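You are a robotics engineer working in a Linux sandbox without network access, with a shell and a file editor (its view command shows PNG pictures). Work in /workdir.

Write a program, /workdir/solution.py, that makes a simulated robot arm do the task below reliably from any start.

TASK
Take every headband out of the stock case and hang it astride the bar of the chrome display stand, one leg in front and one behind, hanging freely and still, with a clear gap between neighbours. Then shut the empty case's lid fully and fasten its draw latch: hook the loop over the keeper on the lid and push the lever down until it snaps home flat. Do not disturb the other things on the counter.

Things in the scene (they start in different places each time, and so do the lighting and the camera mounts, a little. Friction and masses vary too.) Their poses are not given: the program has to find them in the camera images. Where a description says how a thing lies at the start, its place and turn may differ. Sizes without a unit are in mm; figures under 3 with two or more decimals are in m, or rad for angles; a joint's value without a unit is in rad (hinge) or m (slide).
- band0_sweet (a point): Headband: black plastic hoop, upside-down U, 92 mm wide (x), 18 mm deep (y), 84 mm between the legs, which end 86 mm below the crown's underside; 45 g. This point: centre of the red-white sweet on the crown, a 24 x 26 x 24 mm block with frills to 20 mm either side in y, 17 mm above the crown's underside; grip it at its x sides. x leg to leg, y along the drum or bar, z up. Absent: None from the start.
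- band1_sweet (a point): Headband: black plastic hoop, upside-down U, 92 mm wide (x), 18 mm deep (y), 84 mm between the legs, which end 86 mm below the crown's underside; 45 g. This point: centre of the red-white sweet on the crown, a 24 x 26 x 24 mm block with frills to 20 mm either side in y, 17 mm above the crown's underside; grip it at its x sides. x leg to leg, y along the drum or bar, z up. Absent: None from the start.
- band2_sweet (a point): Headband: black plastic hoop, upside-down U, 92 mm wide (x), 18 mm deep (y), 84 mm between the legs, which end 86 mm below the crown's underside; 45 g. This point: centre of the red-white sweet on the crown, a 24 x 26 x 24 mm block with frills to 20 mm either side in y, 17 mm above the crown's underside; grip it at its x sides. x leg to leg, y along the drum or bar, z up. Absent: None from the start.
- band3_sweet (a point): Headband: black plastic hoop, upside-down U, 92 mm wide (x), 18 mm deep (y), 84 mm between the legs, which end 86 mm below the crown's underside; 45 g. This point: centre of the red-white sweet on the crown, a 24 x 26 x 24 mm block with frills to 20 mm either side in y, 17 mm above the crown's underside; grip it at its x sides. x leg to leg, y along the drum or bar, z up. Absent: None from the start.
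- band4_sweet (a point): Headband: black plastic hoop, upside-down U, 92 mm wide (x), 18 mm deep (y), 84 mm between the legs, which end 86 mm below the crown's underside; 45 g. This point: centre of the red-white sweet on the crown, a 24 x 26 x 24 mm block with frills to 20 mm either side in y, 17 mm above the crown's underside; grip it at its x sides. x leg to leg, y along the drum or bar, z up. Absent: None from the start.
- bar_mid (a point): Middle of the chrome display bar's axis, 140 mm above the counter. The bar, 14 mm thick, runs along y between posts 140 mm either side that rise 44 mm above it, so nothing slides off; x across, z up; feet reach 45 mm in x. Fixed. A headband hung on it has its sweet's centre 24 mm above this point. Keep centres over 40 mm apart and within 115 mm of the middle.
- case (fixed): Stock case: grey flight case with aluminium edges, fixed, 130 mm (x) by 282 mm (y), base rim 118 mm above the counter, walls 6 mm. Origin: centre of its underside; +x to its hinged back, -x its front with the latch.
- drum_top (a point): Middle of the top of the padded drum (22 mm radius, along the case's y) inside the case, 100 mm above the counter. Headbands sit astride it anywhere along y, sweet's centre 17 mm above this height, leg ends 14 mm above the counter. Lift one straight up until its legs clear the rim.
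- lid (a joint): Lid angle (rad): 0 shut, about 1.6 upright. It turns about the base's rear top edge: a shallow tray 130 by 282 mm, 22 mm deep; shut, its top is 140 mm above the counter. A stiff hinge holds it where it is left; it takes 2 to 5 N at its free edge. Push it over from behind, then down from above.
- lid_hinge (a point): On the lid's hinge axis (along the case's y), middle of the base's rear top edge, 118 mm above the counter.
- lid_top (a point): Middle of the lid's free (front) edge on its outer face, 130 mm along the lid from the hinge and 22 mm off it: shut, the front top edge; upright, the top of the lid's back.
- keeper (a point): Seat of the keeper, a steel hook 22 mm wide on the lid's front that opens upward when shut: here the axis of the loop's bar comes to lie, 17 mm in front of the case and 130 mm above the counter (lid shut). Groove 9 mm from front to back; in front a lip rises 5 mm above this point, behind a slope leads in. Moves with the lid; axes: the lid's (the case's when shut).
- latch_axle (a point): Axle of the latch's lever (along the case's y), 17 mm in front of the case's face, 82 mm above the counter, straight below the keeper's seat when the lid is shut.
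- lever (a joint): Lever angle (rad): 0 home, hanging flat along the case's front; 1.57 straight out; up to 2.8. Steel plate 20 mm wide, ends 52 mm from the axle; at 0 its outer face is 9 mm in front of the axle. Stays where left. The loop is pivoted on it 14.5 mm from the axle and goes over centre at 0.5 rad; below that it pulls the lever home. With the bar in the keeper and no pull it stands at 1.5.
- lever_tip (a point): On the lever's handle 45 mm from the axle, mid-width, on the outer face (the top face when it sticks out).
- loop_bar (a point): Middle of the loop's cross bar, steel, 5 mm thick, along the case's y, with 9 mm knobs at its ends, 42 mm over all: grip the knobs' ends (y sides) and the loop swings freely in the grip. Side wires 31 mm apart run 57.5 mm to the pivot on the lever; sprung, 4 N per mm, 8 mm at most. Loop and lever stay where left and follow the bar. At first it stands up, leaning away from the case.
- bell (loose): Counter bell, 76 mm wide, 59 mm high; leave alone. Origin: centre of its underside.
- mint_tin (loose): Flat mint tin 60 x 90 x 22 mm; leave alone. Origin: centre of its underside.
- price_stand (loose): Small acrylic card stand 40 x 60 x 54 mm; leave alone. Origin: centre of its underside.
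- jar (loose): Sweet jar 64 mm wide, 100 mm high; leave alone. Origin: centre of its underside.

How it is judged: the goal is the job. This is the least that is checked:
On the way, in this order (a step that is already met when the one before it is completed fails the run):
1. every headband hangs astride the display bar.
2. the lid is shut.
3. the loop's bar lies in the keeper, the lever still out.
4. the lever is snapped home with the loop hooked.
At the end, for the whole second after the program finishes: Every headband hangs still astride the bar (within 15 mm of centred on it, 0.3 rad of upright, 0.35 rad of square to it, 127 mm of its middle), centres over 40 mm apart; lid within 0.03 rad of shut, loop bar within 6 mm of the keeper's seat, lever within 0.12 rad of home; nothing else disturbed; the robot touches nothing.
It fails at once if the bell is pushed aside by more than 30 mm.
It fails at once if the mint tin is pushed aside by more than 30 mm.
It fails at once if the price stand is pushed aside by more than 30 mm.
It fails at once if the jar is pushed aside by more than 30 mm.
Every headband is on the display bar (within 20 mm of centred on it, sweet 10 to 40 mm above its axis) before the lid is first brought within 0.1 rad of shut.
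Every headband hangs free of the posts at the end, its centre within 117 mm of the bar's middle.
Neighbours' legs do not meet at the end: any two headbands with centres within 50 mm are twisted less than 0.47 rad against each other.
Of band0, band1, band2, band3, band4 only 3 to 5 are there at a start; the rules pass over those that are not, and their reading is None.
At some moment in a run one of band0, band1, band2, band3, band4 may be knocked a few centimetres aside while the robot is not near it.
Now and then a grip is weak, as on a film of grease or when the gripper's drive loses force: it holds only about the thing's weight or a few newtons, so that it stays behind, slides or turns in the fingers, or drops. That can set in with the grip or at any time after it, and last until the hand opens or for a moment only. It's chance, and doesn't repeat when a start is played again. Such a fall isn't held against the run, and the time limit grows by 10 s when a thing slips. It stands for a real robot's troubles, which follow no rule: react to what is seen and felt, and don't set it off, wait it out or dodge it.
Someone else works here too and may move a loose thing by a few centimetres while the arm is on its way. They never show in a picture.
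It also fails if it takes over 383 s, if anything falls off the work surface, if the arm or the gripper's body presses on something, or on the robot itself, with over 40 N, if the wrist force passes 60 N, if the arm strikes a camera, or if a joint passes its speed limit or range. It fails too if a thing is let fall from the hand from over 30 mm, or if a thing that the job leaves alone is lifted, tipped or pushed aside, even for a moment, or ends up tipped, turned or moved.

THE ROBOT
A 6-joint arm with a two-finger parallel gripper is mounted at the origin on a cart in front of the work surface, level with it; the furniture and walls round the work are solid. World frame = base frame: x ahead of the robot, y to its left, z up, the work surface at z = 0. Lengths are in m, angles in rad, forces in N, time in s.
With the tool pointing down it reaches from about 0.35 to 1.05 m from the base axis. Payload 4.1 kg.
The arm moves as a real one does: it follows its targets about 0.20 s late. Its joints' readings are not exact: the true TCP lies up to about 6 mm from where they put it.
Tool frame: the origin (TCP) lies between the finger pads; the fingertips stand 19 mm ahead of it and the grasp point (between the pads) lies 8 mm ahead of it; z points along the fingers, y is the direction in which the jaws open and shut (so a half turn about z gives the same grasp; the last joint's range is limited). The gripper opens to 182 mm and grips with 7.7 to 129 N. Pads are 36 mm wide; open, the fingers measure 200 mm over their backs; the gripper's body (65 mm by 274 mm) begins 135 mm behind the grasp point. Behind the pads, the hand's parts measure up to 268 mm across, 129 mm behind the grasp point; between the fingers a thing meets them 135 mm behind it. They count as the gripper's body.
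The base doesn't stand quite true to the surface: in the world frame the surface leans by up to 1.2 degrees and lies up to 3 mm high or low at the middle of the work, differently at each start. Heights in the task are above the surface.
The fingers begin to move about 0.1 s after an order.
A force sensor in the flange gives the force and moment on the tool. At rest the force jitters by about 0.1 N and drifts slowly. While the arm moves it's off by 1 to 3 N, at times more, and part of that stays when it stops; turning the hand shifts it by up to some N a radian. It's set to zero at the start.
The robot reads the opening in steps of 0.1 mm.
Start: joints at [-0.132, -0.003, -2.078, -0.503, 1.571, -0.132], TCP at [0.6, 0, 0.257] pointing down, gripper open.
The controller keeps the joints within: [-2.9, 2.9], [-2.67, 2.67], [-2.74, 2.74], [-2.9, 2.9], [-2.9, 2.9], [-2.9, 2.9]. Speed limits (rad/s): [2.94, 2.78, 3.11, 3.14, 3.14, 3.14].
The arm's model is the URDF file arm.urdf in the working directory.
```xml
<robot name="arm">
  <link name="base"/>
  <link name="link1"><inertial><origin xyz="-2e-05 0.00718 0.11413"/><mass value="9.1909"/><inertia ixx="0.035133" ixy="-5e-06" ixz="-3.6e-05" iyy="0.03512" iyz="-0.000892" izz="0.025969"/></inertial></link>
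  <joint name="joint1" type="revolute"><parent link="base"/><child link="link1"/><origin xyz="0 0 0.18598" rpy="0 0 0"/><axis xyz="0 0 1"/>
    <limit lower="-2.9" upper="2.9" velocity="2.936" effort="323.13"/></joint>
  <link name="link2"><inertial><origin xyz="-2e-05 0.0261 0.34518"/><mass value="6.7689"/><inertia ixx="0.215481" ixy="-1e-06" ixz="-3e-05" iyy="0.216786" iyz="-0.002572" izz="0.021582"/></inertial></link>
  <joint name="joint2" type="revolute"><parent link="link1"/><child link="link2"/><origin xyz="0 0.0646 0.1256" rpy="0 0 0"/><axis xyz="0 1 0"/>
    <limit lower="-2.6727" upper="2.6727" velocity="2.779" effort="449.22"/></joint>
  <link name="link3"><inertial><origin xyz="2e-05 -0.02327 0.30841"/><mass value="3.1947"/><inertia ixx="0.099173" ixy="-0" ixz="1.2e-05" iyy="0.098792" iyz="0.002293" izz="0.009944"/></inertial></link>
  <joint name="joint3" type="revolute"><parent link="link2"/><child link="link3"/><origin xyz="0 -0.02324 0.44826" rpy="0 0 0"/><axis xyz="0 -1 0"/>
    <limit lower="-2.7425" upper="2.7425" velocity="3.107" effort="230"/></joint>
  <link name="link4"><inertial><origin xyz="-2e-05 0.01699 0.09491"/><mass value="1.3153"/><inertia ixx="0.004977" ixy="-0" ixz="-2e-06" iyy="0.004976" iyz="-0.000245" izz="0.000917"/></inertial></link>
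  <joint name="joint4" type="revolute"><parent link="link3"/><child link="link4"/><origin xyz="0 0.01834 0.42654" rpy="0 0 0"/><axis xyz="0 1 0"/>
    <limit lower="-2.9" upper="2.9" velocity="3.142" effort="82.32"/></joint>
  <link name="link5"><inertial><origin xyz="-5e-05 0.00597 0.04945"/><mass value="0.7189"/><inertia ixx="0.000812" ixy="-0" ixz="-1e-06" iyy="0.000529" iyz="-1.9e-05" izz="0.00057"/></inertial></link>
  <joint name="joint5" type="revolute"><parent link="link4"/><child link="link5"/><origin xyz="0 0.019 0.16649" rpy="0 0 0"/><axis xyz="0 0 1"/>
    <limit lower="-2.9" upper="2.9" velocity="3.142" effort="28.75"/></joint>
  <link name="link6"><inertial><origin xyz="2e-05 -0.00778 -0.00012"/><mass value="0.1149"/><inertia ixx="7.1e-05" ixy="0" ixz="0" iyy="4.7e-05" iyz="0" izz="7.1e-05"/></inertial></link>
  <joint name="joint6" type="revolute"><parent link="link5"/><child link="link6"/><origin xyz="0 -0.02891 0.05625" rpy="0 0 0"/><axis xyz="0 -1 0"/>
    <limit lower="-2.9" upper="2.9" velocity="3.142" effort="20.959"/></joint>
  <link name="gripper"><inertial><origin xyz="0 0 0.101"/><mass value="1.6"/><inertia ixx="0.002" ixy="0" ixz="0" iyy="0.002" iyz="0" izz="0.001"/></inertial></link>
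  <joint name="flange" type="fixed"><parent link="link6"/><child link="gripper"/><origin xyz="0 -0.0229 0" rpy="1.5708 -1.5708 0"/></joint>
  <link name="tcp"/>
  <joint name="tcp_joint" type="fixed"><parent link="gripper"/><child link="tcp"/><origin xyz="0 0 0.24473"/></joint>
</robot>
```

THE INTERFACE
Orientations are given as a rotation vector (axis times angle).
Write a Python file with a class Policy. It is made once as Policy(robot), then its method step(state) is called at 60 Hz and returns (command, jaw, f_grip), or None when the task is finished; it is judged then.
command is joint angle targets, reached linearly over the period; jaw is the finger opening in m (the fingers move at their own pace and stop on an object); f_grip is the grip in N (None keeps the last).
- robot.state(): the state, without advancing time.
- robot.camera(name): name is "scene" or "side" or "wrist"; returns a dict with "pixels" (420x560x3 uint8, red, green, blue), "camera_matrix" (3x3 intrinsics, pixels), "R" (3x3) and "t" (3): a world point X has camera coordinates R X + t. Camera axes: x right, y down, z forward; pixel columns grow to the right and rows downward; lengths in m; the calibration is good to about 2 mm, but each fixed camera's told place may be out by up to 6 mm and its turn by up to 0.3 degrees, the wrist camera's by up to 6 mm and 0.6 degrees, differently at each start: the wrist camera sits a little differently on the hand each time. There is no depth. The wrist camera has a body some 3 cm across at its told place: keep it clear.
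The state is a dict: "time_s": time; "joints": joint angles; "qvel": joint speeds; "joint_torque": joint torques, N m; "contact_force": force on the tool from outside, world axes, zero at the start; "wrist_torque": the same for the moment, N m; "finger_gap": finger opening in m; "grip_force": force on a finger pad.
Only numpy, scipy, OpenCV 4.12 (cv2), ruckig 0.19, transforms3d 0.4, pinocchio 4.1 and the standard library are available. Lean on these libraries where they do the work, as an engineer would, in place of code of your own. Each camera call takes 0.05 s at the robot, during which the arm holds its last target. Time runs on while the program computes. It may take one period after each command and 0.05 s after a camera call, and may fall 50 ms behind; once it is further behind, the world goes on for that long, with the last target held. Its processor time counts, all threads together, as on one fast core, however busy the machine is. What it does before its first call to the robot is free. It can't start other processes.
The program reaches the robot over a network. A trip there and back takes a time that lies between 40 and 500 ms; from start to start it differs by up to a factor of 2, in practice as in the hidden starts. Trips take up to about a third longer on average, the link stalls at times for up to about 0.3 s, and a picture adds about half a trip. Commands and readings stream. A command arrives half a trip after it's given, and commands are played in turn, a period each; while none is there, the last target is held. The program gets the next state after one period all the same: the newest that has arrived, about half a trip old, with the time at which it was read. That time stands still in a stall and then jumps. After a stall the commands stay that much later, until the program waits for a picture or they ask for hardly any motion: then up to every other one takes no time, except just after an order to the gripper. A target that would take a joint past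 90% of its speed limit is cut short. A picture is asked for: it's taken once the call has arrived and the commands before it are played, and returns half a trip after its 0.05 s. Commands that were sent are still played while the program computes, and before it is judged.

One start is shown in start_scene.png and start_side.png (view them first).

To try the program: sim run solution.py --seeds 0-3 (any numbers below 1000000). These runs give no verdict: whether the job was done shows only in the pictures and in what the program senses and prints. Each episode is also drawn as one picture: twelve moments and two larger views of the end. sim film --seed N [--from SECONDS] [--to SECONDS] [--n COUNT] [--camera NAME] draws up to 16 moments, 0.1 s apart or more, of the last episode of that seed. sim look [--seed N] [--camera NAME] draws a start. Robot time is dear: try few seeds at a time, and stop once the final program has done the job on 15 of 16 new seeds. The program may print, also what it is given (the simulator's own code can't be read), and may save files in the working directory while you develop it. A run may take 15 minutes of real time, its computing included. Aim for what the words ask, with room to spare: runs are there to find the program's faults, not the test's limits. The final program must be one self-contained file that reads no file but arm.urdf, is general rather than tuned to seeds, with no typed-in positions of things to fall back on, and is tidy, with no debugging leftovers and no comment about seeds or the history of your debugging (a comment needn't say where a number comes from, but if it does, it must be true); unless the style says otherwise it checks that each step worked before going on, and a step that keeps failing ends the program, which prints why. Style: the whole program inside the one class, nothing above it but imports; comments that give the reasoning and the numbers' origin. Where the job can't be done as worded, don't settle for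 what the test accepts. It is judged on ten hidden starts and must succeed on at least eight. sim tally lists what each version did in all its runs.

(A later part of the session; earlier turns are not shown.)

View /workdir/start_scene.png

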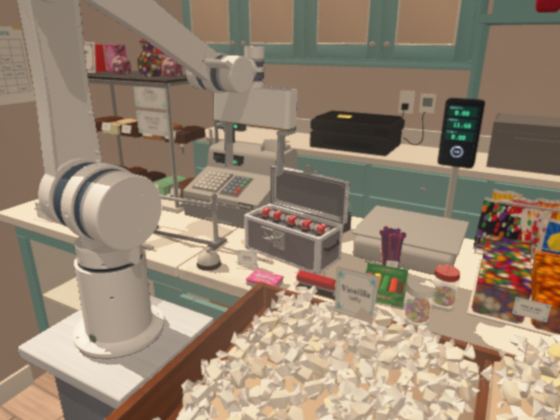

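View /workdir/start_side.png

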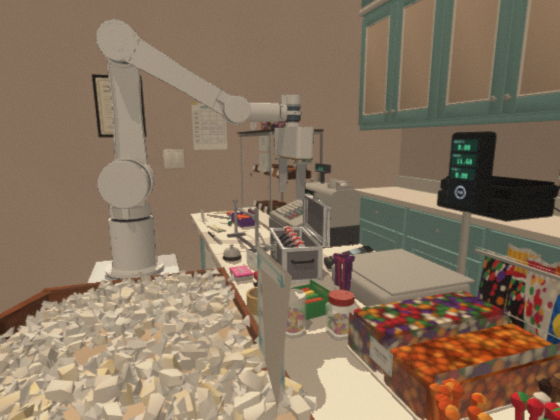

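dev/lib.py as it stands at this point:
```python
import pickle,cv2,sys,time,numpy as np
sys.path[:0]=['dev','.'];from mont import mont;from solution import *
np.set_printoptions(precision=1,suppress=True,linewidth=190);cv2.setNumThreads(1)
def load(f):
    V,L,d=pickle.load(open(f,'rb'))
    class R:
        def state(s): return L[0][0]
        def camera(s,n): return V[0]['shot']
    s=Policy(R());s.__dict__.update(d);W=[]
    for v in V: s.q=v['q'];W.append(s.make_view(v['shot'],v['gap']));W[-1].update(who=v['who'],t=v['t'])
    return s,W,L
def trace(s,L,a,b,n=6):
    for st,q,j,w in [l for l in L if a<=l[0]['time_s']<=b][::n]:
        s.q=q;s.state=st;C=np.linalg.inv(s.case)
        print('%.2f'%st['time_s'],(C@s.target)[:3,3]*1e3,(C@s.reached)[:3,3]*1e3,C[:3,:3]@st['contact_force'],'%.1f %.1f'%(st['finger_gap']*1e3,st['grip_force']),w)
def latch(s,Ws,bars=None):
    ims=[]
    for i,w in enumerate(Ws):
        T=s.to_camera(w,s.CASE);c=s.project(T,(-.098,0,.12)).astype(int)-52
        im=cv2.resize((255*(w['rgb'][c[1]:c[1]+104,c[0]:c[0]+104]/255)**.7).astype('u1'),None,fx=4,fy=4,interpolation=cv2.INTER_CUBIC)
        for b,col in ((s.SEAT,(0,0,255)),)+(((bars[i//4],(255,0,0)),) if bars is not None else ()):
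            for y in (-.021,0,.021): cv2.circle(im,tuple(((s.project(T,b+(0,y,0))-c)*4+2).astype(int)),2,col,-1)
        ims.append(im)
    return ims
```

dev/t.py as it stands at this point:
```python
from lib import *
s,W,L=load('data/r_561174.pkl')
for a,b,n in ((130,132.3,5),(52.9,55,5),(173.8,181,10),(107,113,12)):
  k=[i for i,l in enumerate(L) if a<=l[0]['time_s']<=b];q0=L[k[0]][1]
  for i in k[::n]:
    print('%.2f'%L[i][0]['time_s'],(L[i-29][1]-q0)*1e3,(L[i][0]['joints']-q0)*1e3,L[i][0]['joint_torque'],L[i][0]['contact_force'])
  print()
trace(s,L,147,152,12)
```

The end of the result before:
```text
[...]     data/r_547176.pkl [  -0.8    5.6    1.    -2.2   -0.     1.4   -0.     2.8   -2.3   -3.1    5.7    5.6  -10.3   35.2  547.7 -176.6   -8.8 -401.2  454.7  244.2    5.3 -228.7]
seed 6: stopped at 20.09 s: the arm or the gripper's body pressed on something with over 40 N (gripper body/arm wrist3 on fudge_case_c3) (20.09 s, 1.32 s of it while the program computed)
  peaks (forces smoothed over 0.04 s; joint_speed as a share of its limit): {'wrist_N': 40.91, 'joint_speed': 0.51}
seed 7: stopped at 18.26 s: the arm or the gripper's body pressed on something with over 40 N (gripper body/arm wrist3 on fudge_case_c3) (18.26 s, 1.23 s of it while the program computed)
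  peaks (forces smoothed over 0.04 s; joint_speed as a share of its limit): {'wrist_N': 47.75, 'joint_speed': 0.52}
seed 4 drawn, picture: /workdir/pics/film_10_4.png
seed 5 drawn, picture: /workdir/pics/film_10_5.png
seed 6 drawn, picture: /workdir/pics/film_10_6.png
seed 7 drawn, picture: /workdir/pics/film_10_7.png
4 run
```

```bash
cd /workdir; cat >> dev/lib.py <<'E'
def overlay(s,v,f=2):
    im=cv2.resize(v['rgb'][:340],None,fx=f,fy=f,interpolation=cv2.INTER_CUBIC)
    for part,sm in ((s.CASE,s.sample(s.case_edges(),.012)),(s.STAND,s.sample(s.stand_edges(),.012)),(s.MOUNT,s.sample(s.pad_edges(v['gap']),.005))):
        p,u,n=s.match_edges(v,part,sm,2)
        for a in u: cv2.circle(im,tuple((a*f+f/2).astype(int)),1,(0,255,0),-1)
        for a in s.edge_pixels(s.to_camera(v,part),sm)[1]: cv2.circle(im,tuple((a*f+f/2).astype(int)),1,(255,0,0),-1)
    return im
E
cat > dev/t.py <<'E'
from lib import *
s,W,L=load('data/r_547176.pkl')
mont([overlay(s,W[i]) for i in (0,3,4,5,6,7)],2)
E
python3 dev/t.py
```

View /workdir/data/m.png

View /workdir/pics/film_10_4.png

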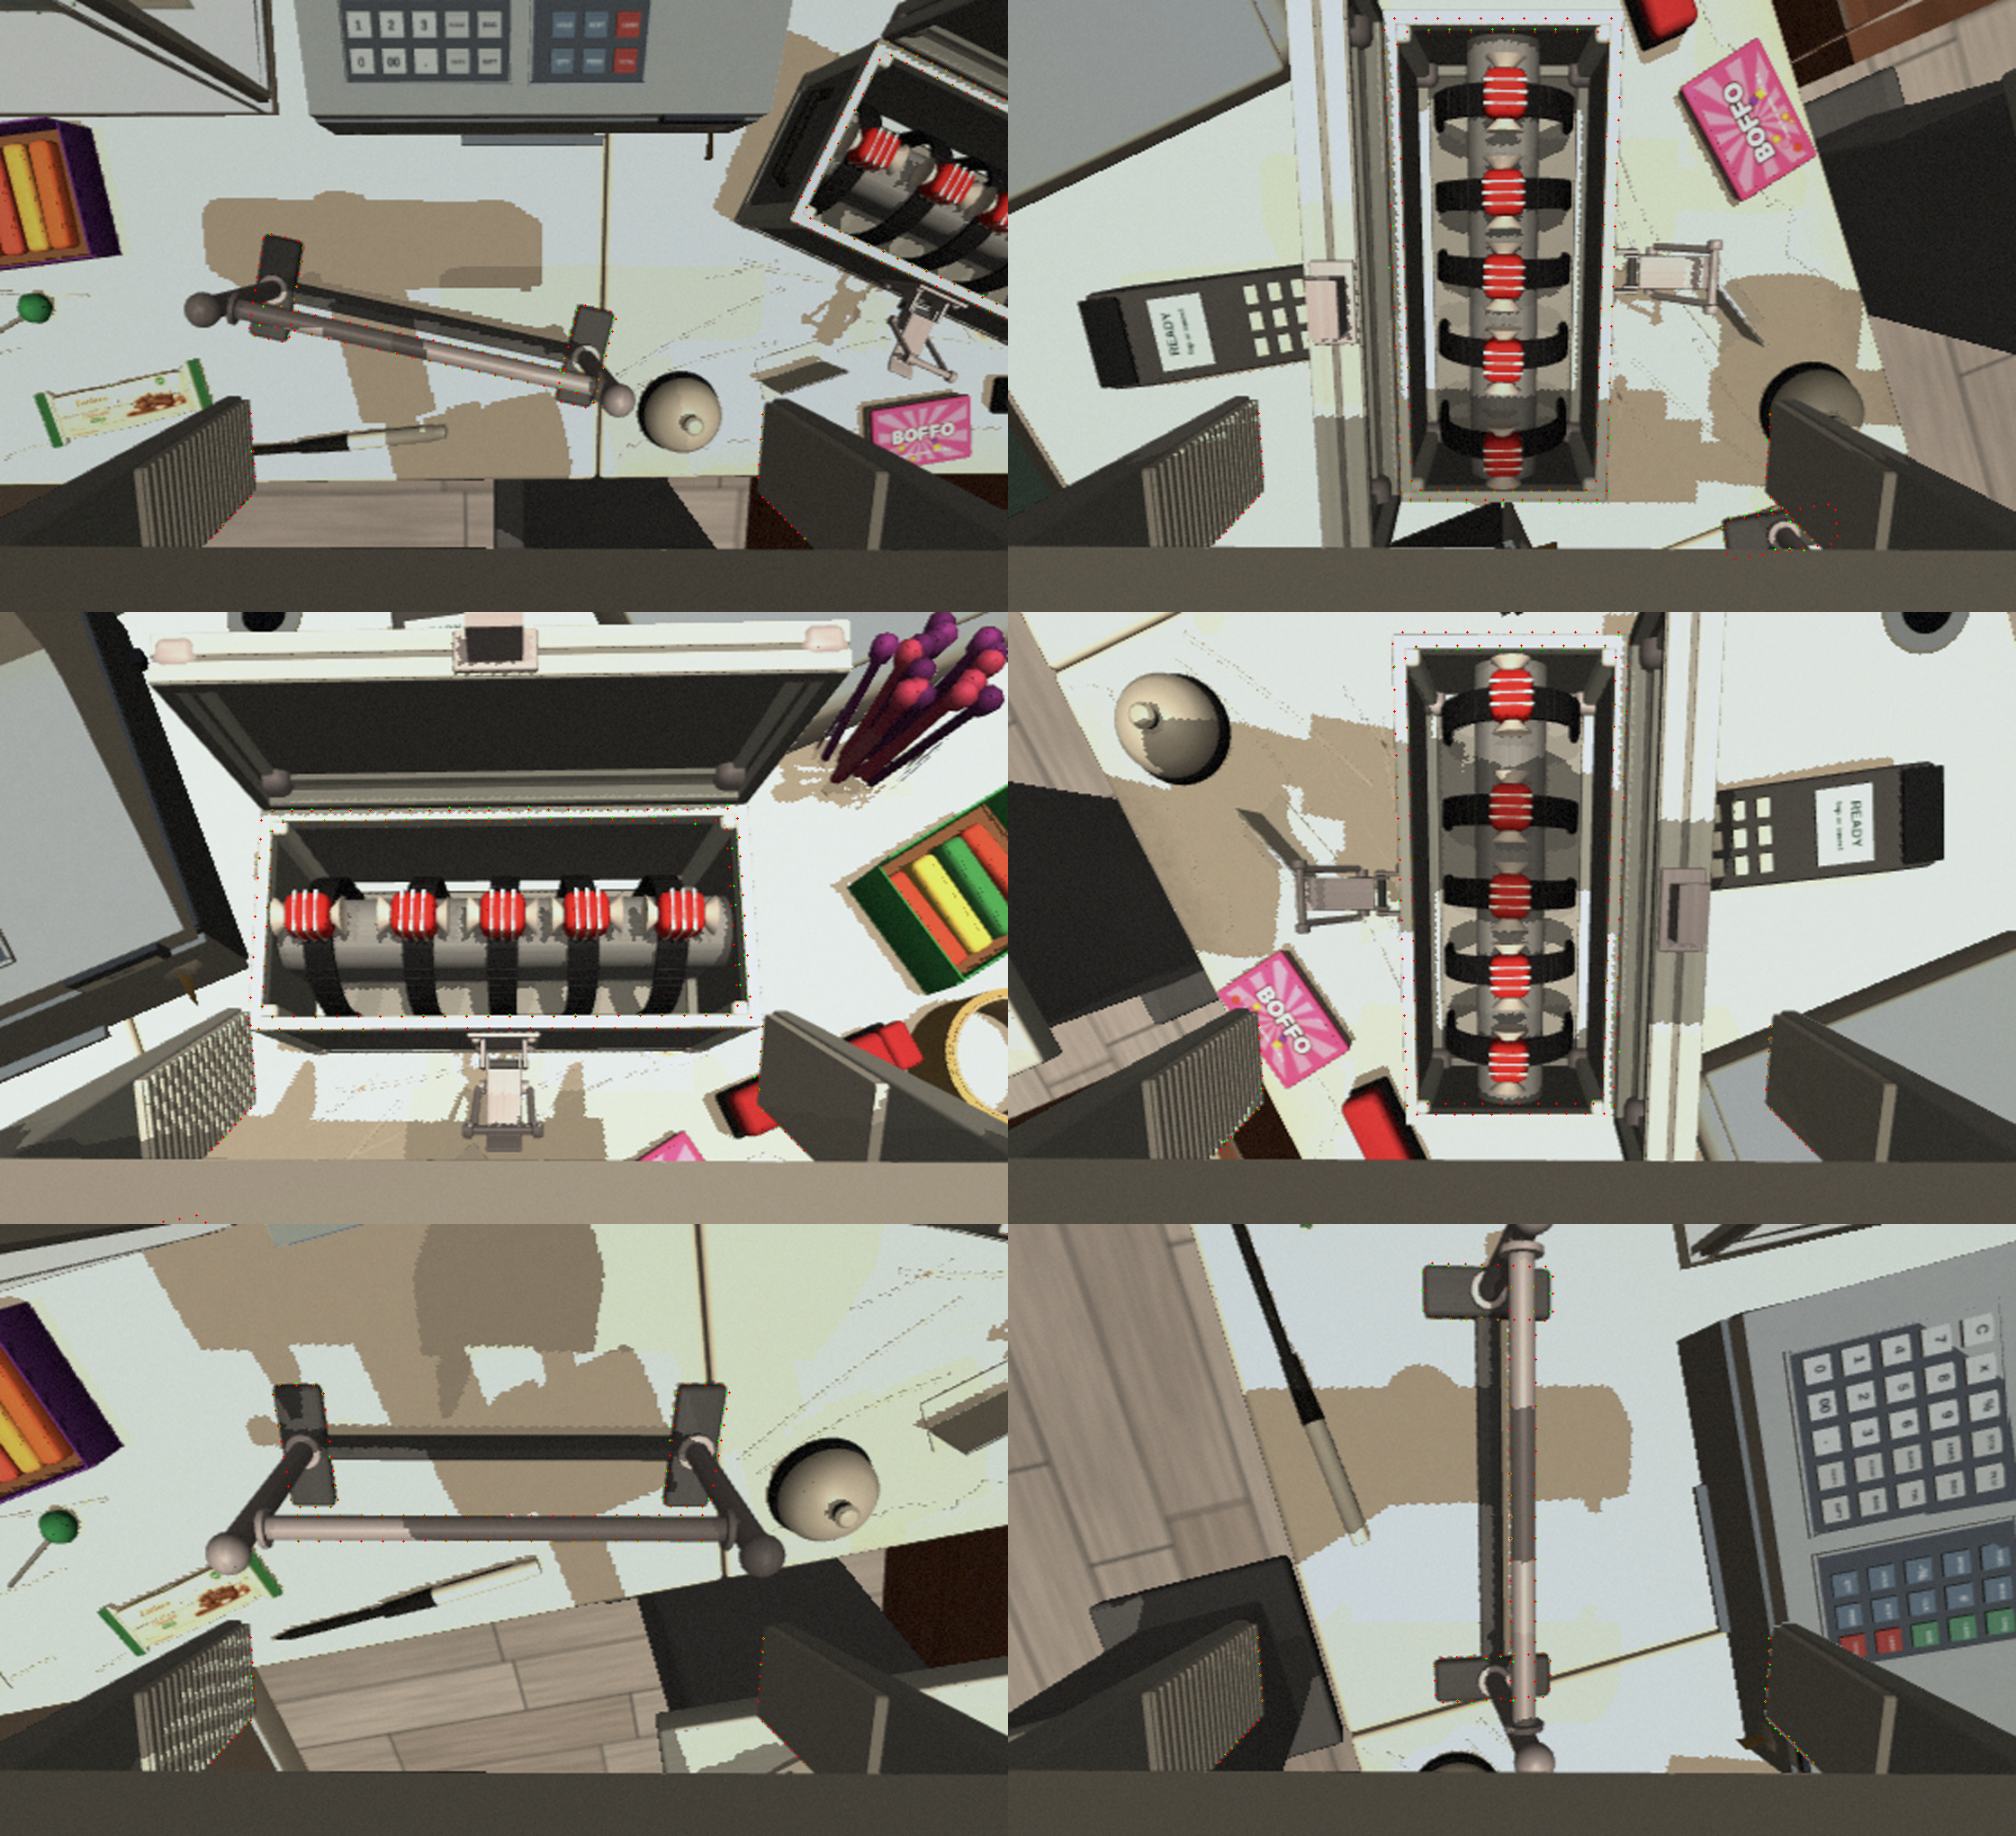

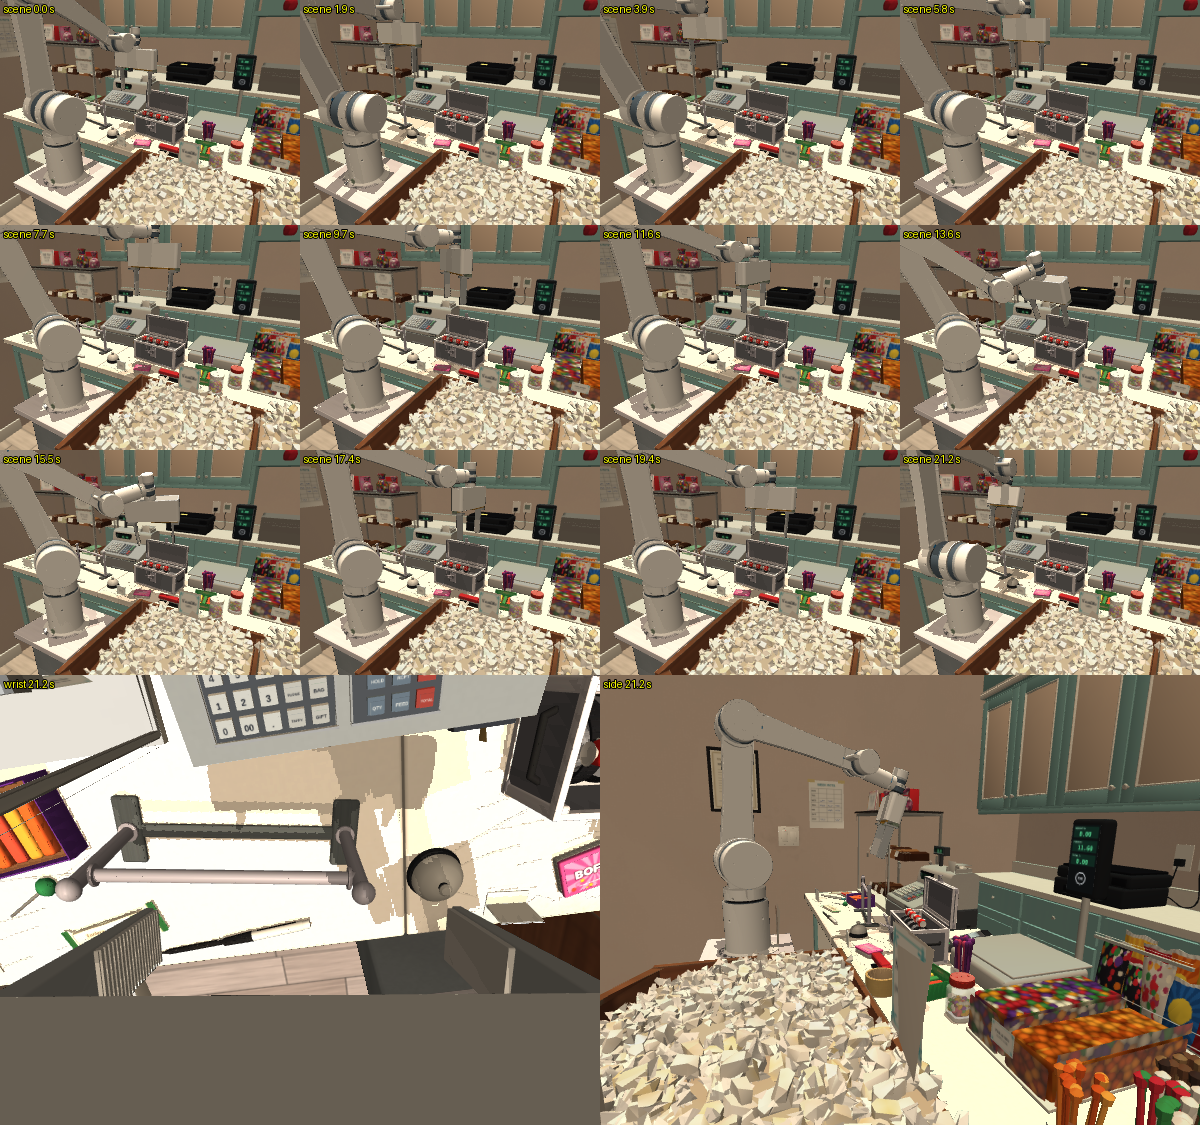

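```bash
cd /workdir; cat > dev/t.py <<'E'
from lib import *
s,W,L=load('data/r_547176.pkl')
trace(s,L,29.5,36,15)
print(s.on_plane(W[0],np.eye(4),(277/1.8,113/1.8),0.005)*1e3,s.on_plane(W[0],np.eye(4),(327/1.8,133/1.8),0.005)*1e3,s.on_plane(W[0],np.eye(4),(745/1.8,130/1.8),0.0)*1e3)
V=pickle.load(open('data/s_37431.pkl','rb'))[0]
ims=[]
for v in V[:2]:
    im=cv2.resize(v['pixels'],None,fx=3,fy=3,interpolation=cv2.INTER_CUBIC)
    for P in [(.67,.39,z) for z in np.arange(0,.71,.1)]+[(x,.02,z) for x in (.65,.75,.85,.95) for z in (0,.1,.2,.3)]+[(.49,-.44,z) for z in (0,.1,.2)]:
        u=v['camera_matrix']@(v['R']@P+v['t']);cv2.circle(im,tuple((u[:2]/u[2]*3).astype(int)),3,(0,255,0),-1)
    ims.append(im)
z=lambda w: cv2.resize(w['rgb'][40:340,130:430],None,fx=3,fy=3)
mont([ims[0][100:1000,300:1200],ims[1][200:1100,500:1400],z(W[8]),z(W[9])],2)
E
python3 dev/t.py
```

View /workdir/data/m.png

```text
29.50 [ -0.1  96.6 222.9] [  4.1  53.5 308.5] [-1.1 -3.1  0.8] 50.0 0.0 hang_all/transfer/take/move/follow/glide
29.75 [ -0.1 107.3 199.8] [  3.7  71.6 268.2] [-1.9 -3.3 -0.6] 50.0 0.0 hang_all/transfer/take/move/follow/glide
30.00 [ -0.1 107.8 197.9] [  3.2  91.1 224.7] [ 0.1 -2.   0.8] 50.0 0.0 hang_all/transfer/take/move/follow/glide
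30.27 [ -0.1 107.8 183.7] [  1.6 102.6 201.6] [-0.8 -3.   0.3] 50.0 0.0 hang_all/transfer/take/move/follow/glide
30.46 [ -0.1 107.8 166.4] [  1.3 106.4 199.6] [-0.8 -2.9  0.6] 50.0 0.0 hang_all/transfer/take/move/follow/glide
30.77 [ -0.1 107.8 154. ] [ -0.  107.7 181.7] [-0.3 -2.2  0.4] 50.0 0.0 hang_all/transfer/take/move/follow/glide
31.02 [ -0.1 107.8 152.7] [ -0.2 107.8 163.6] [-0.  -3.3  0.8] 50.0 0.0 hang_all/transfer/take/move/follow/glide
31.22 [ -0.1 107.8 145.9] [ -0.7 107.7 154.4] [-0.8 -3.8 -0.5] 50.0 0.0 hang_all/transfer/take/move/follow/glide
31.51 [ -0.1 107.8 138.5] [  0.3 107.9 152.6] [-0.8 -3.6  0.3] 50.0 0.0 hang_all/transfer/take/move/follow/glide
31.74 [ -0.1 107.8 131.2] [ -0.1 107.8 145.8] [-0.2 -3.5  0.2] 50.0 0.0 hang_all/transfer/take/move/follow/glide
32.02 [ -0.1 107.8 128.7] [ -0.2 107.8 137.6] [-0.7 -2.9  0.5] 50.0 0.0 hang_all/transfer/take/settle/wait
32.25 [ -0.1 107.8 128.7] [  3.  107.7 135. ] [-3.  -3.7 21.4] 50.0 10.7 hang_all/transfer/take/settle/wait
32.52 [ -0.1 107.8 128.7] [  5.5 107.7 134.6] [-3.4 -4.7 30.5] 50.0 15.1 hang_all/transfer/take/settle/wait
32.77 [ -0.1 107.8 128.7] [  5.6 107.7 134.6] [-3.3 -4.6 30. ] 50.0 14.9 hang_all/transfer/take/settle
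33.01 [ -0.1 107.8 128.7] [  5.6 107.7 134.5] [-3.2 -4.7 29.9] 50.0 14.9 hang_all/transfer/take/settle
33.27 [ -0.1 107.8 128.7] [  5.6 107.7 134.6] [-3.2 -4.8 29.8] 50.0 14.9 hang_all/transfer/take/settle
33.50 [ -0.1 107.8 128.7] [  5.6 107.7 134.5] [-3.2 -4.9 29.8] 50.0 14.9 hang_all/transfer/take/settle
33.77 [ -0.1 107.8 128.7] [  5.6 107.7 134.6] [-3.1 -4.9 29.9] 50.0 14.9 hang_all/transfer/take/close
33.94 [ -0.1 107.8 128.7] [  5.6 107.7 134.6] [-3.2 -4.8 30.1] 50.0 14.9 hang_all/transfer/take/close
34.27 [ -0.1 107.8 129.9] [  5.9 107.8 134.8] [-2.8 -1.1 33. ] 26.8 29.1 hang_all/transfer/move/follow/glide
34.52 [ -0.1 107.8 131.7] [  5.8 107.8 134.8] [-2.7 -1.4 33.3] 26.8 29.3 hang_all/transfer/open_to
34.77 [ -0.1 107.8 131.7] [  5.8 107.8 134.8] [-2.6 -1.4 33.3] 26.8 29.3 hang_all/transfer/open_to
35.01 [ -0.1 107.8 131.7] [  5.8 107.7 134.7] [-3.6 -4.  28.7] 43.2 14.5 hang_all/transfer/open_to
35.27 [ -0.1 107.8 133. ] [  5.6 107.7 134.6] [-3.1 -4.8 29.6] 50.0 14.8 hang_all/transfer/rise/move/follow/glide
35.52 [ -0.1 107.8 154.2] [  5.6 107.7 134.5] [-3.  -4.7 29.8] 50.0 14.9 hang_all/transfer/rise/move/follow/glide
35.76 [ -0.1 107.8 191.1] [  3.2 107.5 135.1] [ 1.6 -1.2 16.9] 50.1 8.7 hang_all/transfer/rise/move/follow/glide
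35.96 [ -0.1 107.8 228.3] [ -6.4 106.7 142.1] [-0.3 -3.6 -1.7] 50.0 0.0 hang_all/transfer/rise/move/follow/glide
[632.1 372.5   5. ] [615.8 331.    5. ] [617.1 -25.4   0. ]
```

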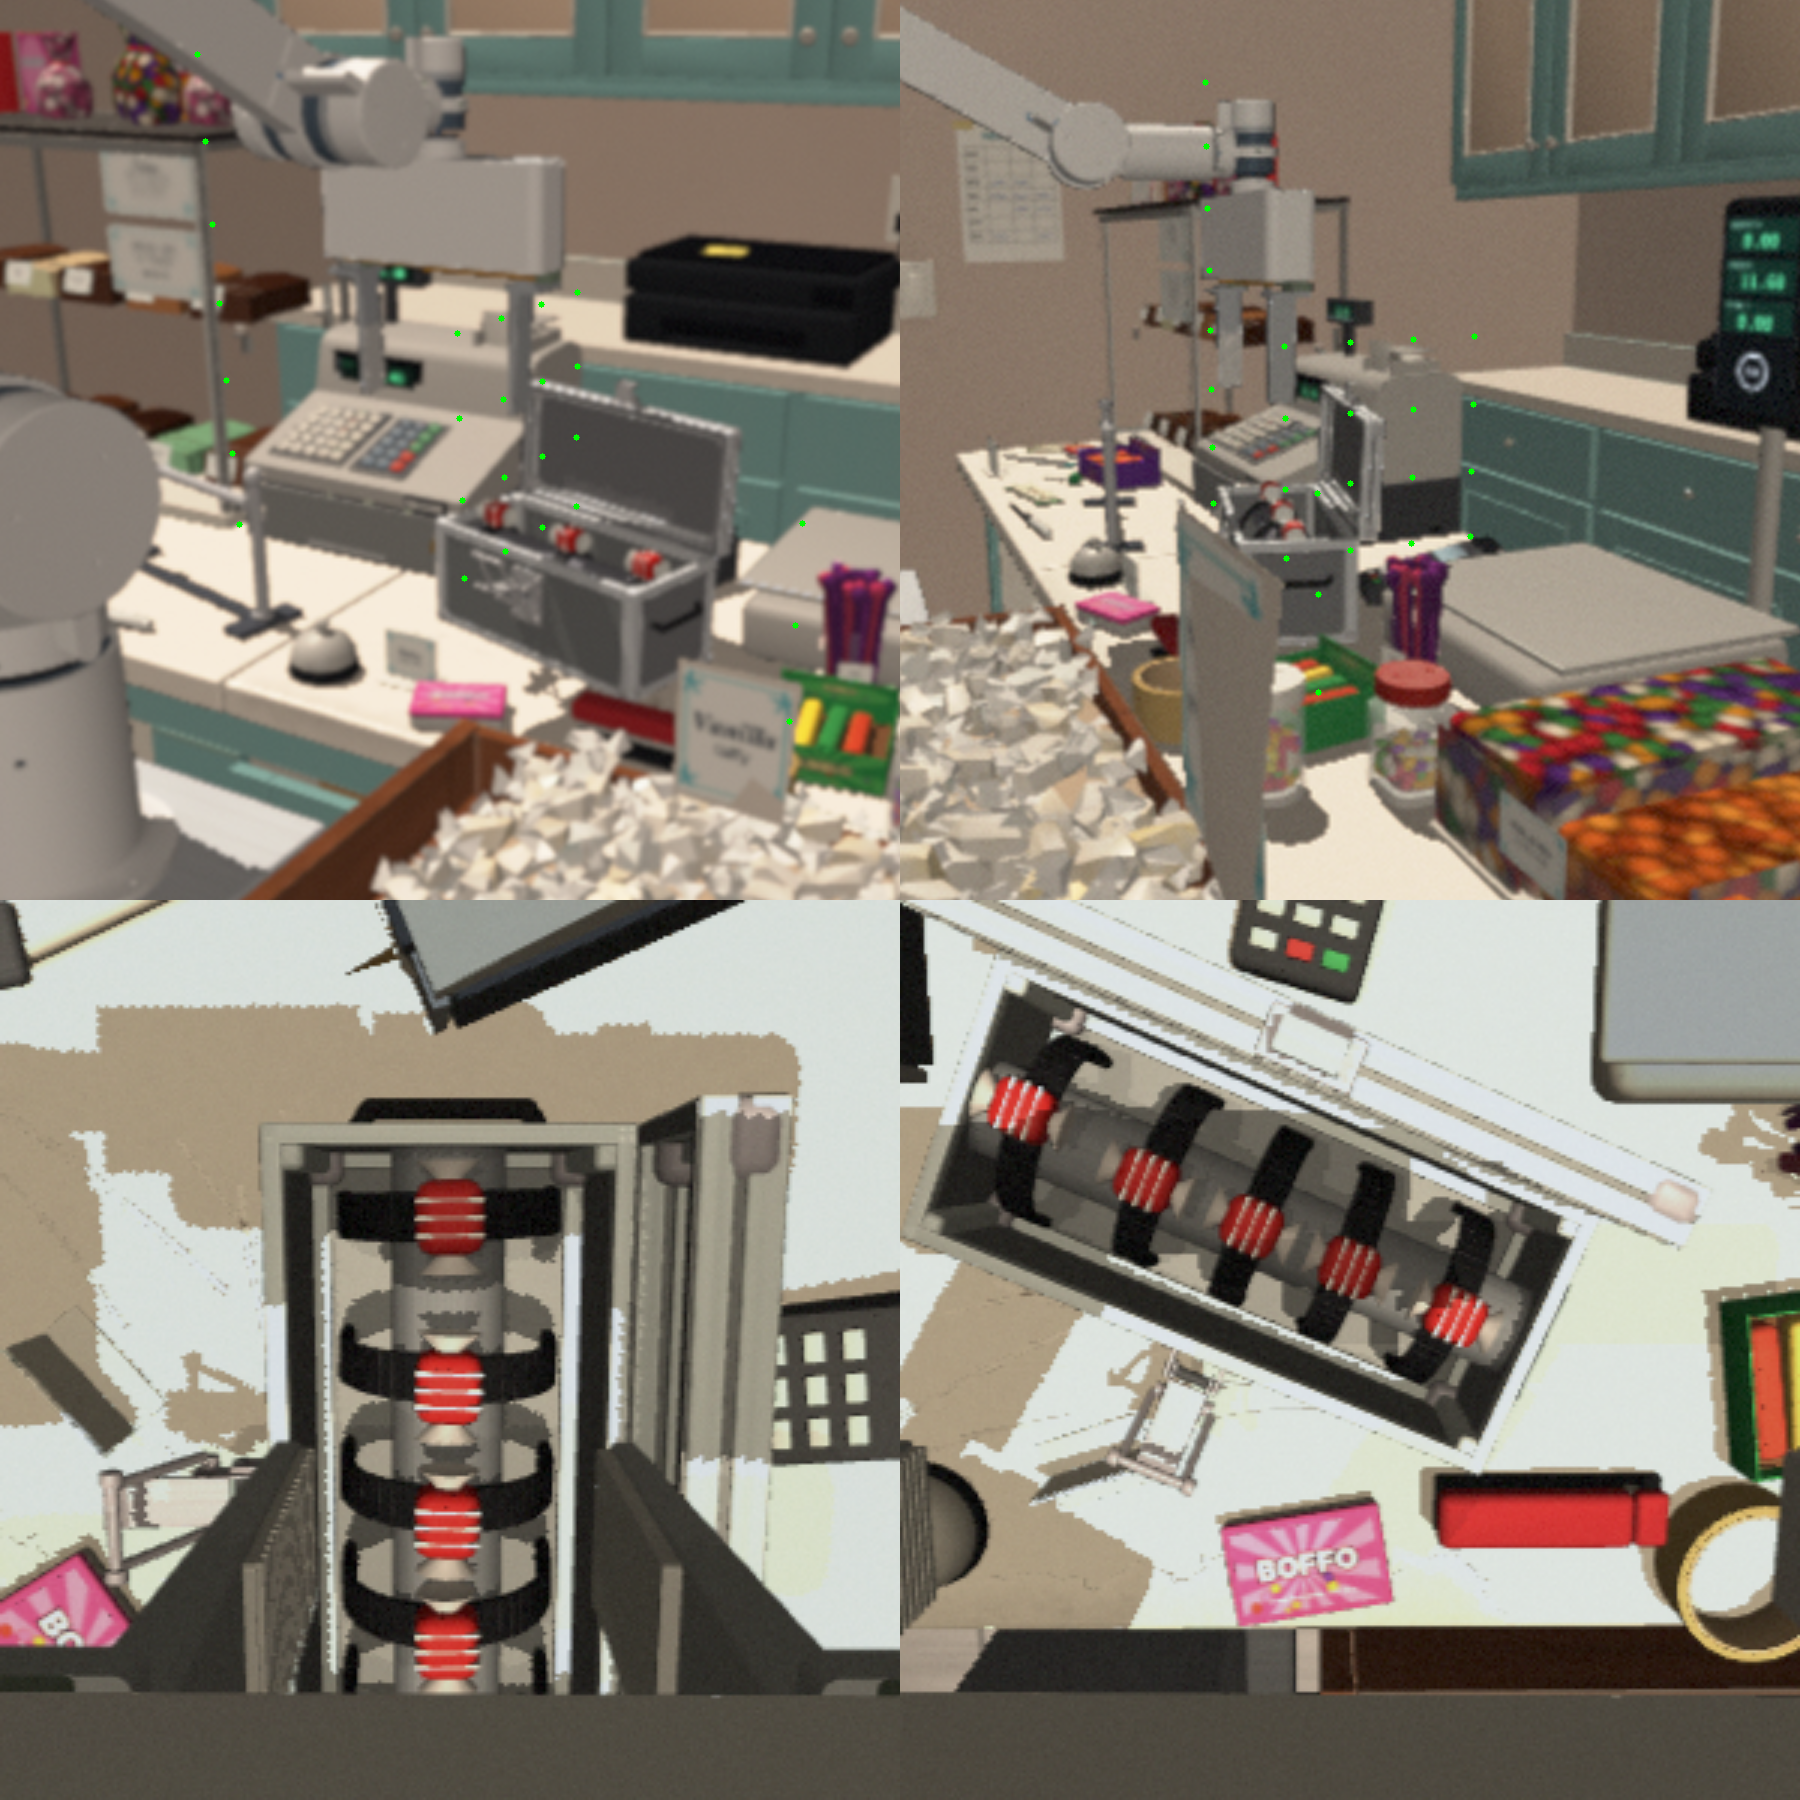

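```bash
cd /workdir; mkdir -p data/looks; for s in $(seq 0 29); do f=$(sim look --seed $s --camera wrist | awk '{print $2}'); cp $f data/looks/w$s.png; done
cat > dev/t.py <<'E'
from lib import *
s,W,L=load('data/r_547176.pkl');s.est[:]=0
def flat(s,v,im,z=0,c=.0015):
    H=s.K@s.to_camera(v,s.pose(z=z))[:3,[0,1,3]]@np.array([[0,-c,.72],[-c,0,.5],[0,0,1]])
    o=cv2.warpPerspective(im,H,(int(.57/c),int(.39/c)),flags=cv2.INTER_LINEAR|cv2.WARP_INVERSE_MAP)
    for x in (.4,.5,.6,.7):
        for y in (0,.1,.2,.3,.4): cv2.circle(o,(int((.5-y)/c),int((.72-x)/c)),2,(255,0,0),-1)
    return o
ims=[]
for k in range(30):
    o=flat(s,dict(q=L[0][0]['joints']),cv2.imread(f'data/looks/w{k}.png')[:,:,::-1].copy());cv2.putText(o,str(k),(5,25),0,.8,(0,255,0),2);ims.append(o)
for f in ('547176','561174','557213'):
    s,W,L=load(f'data/r_{f}.pkl');ims.append(flat(s,W[0],W[0]['rgb']))
mont(ims,5)
E
python3 dev/t.py
```

View /workdir/data/m.png

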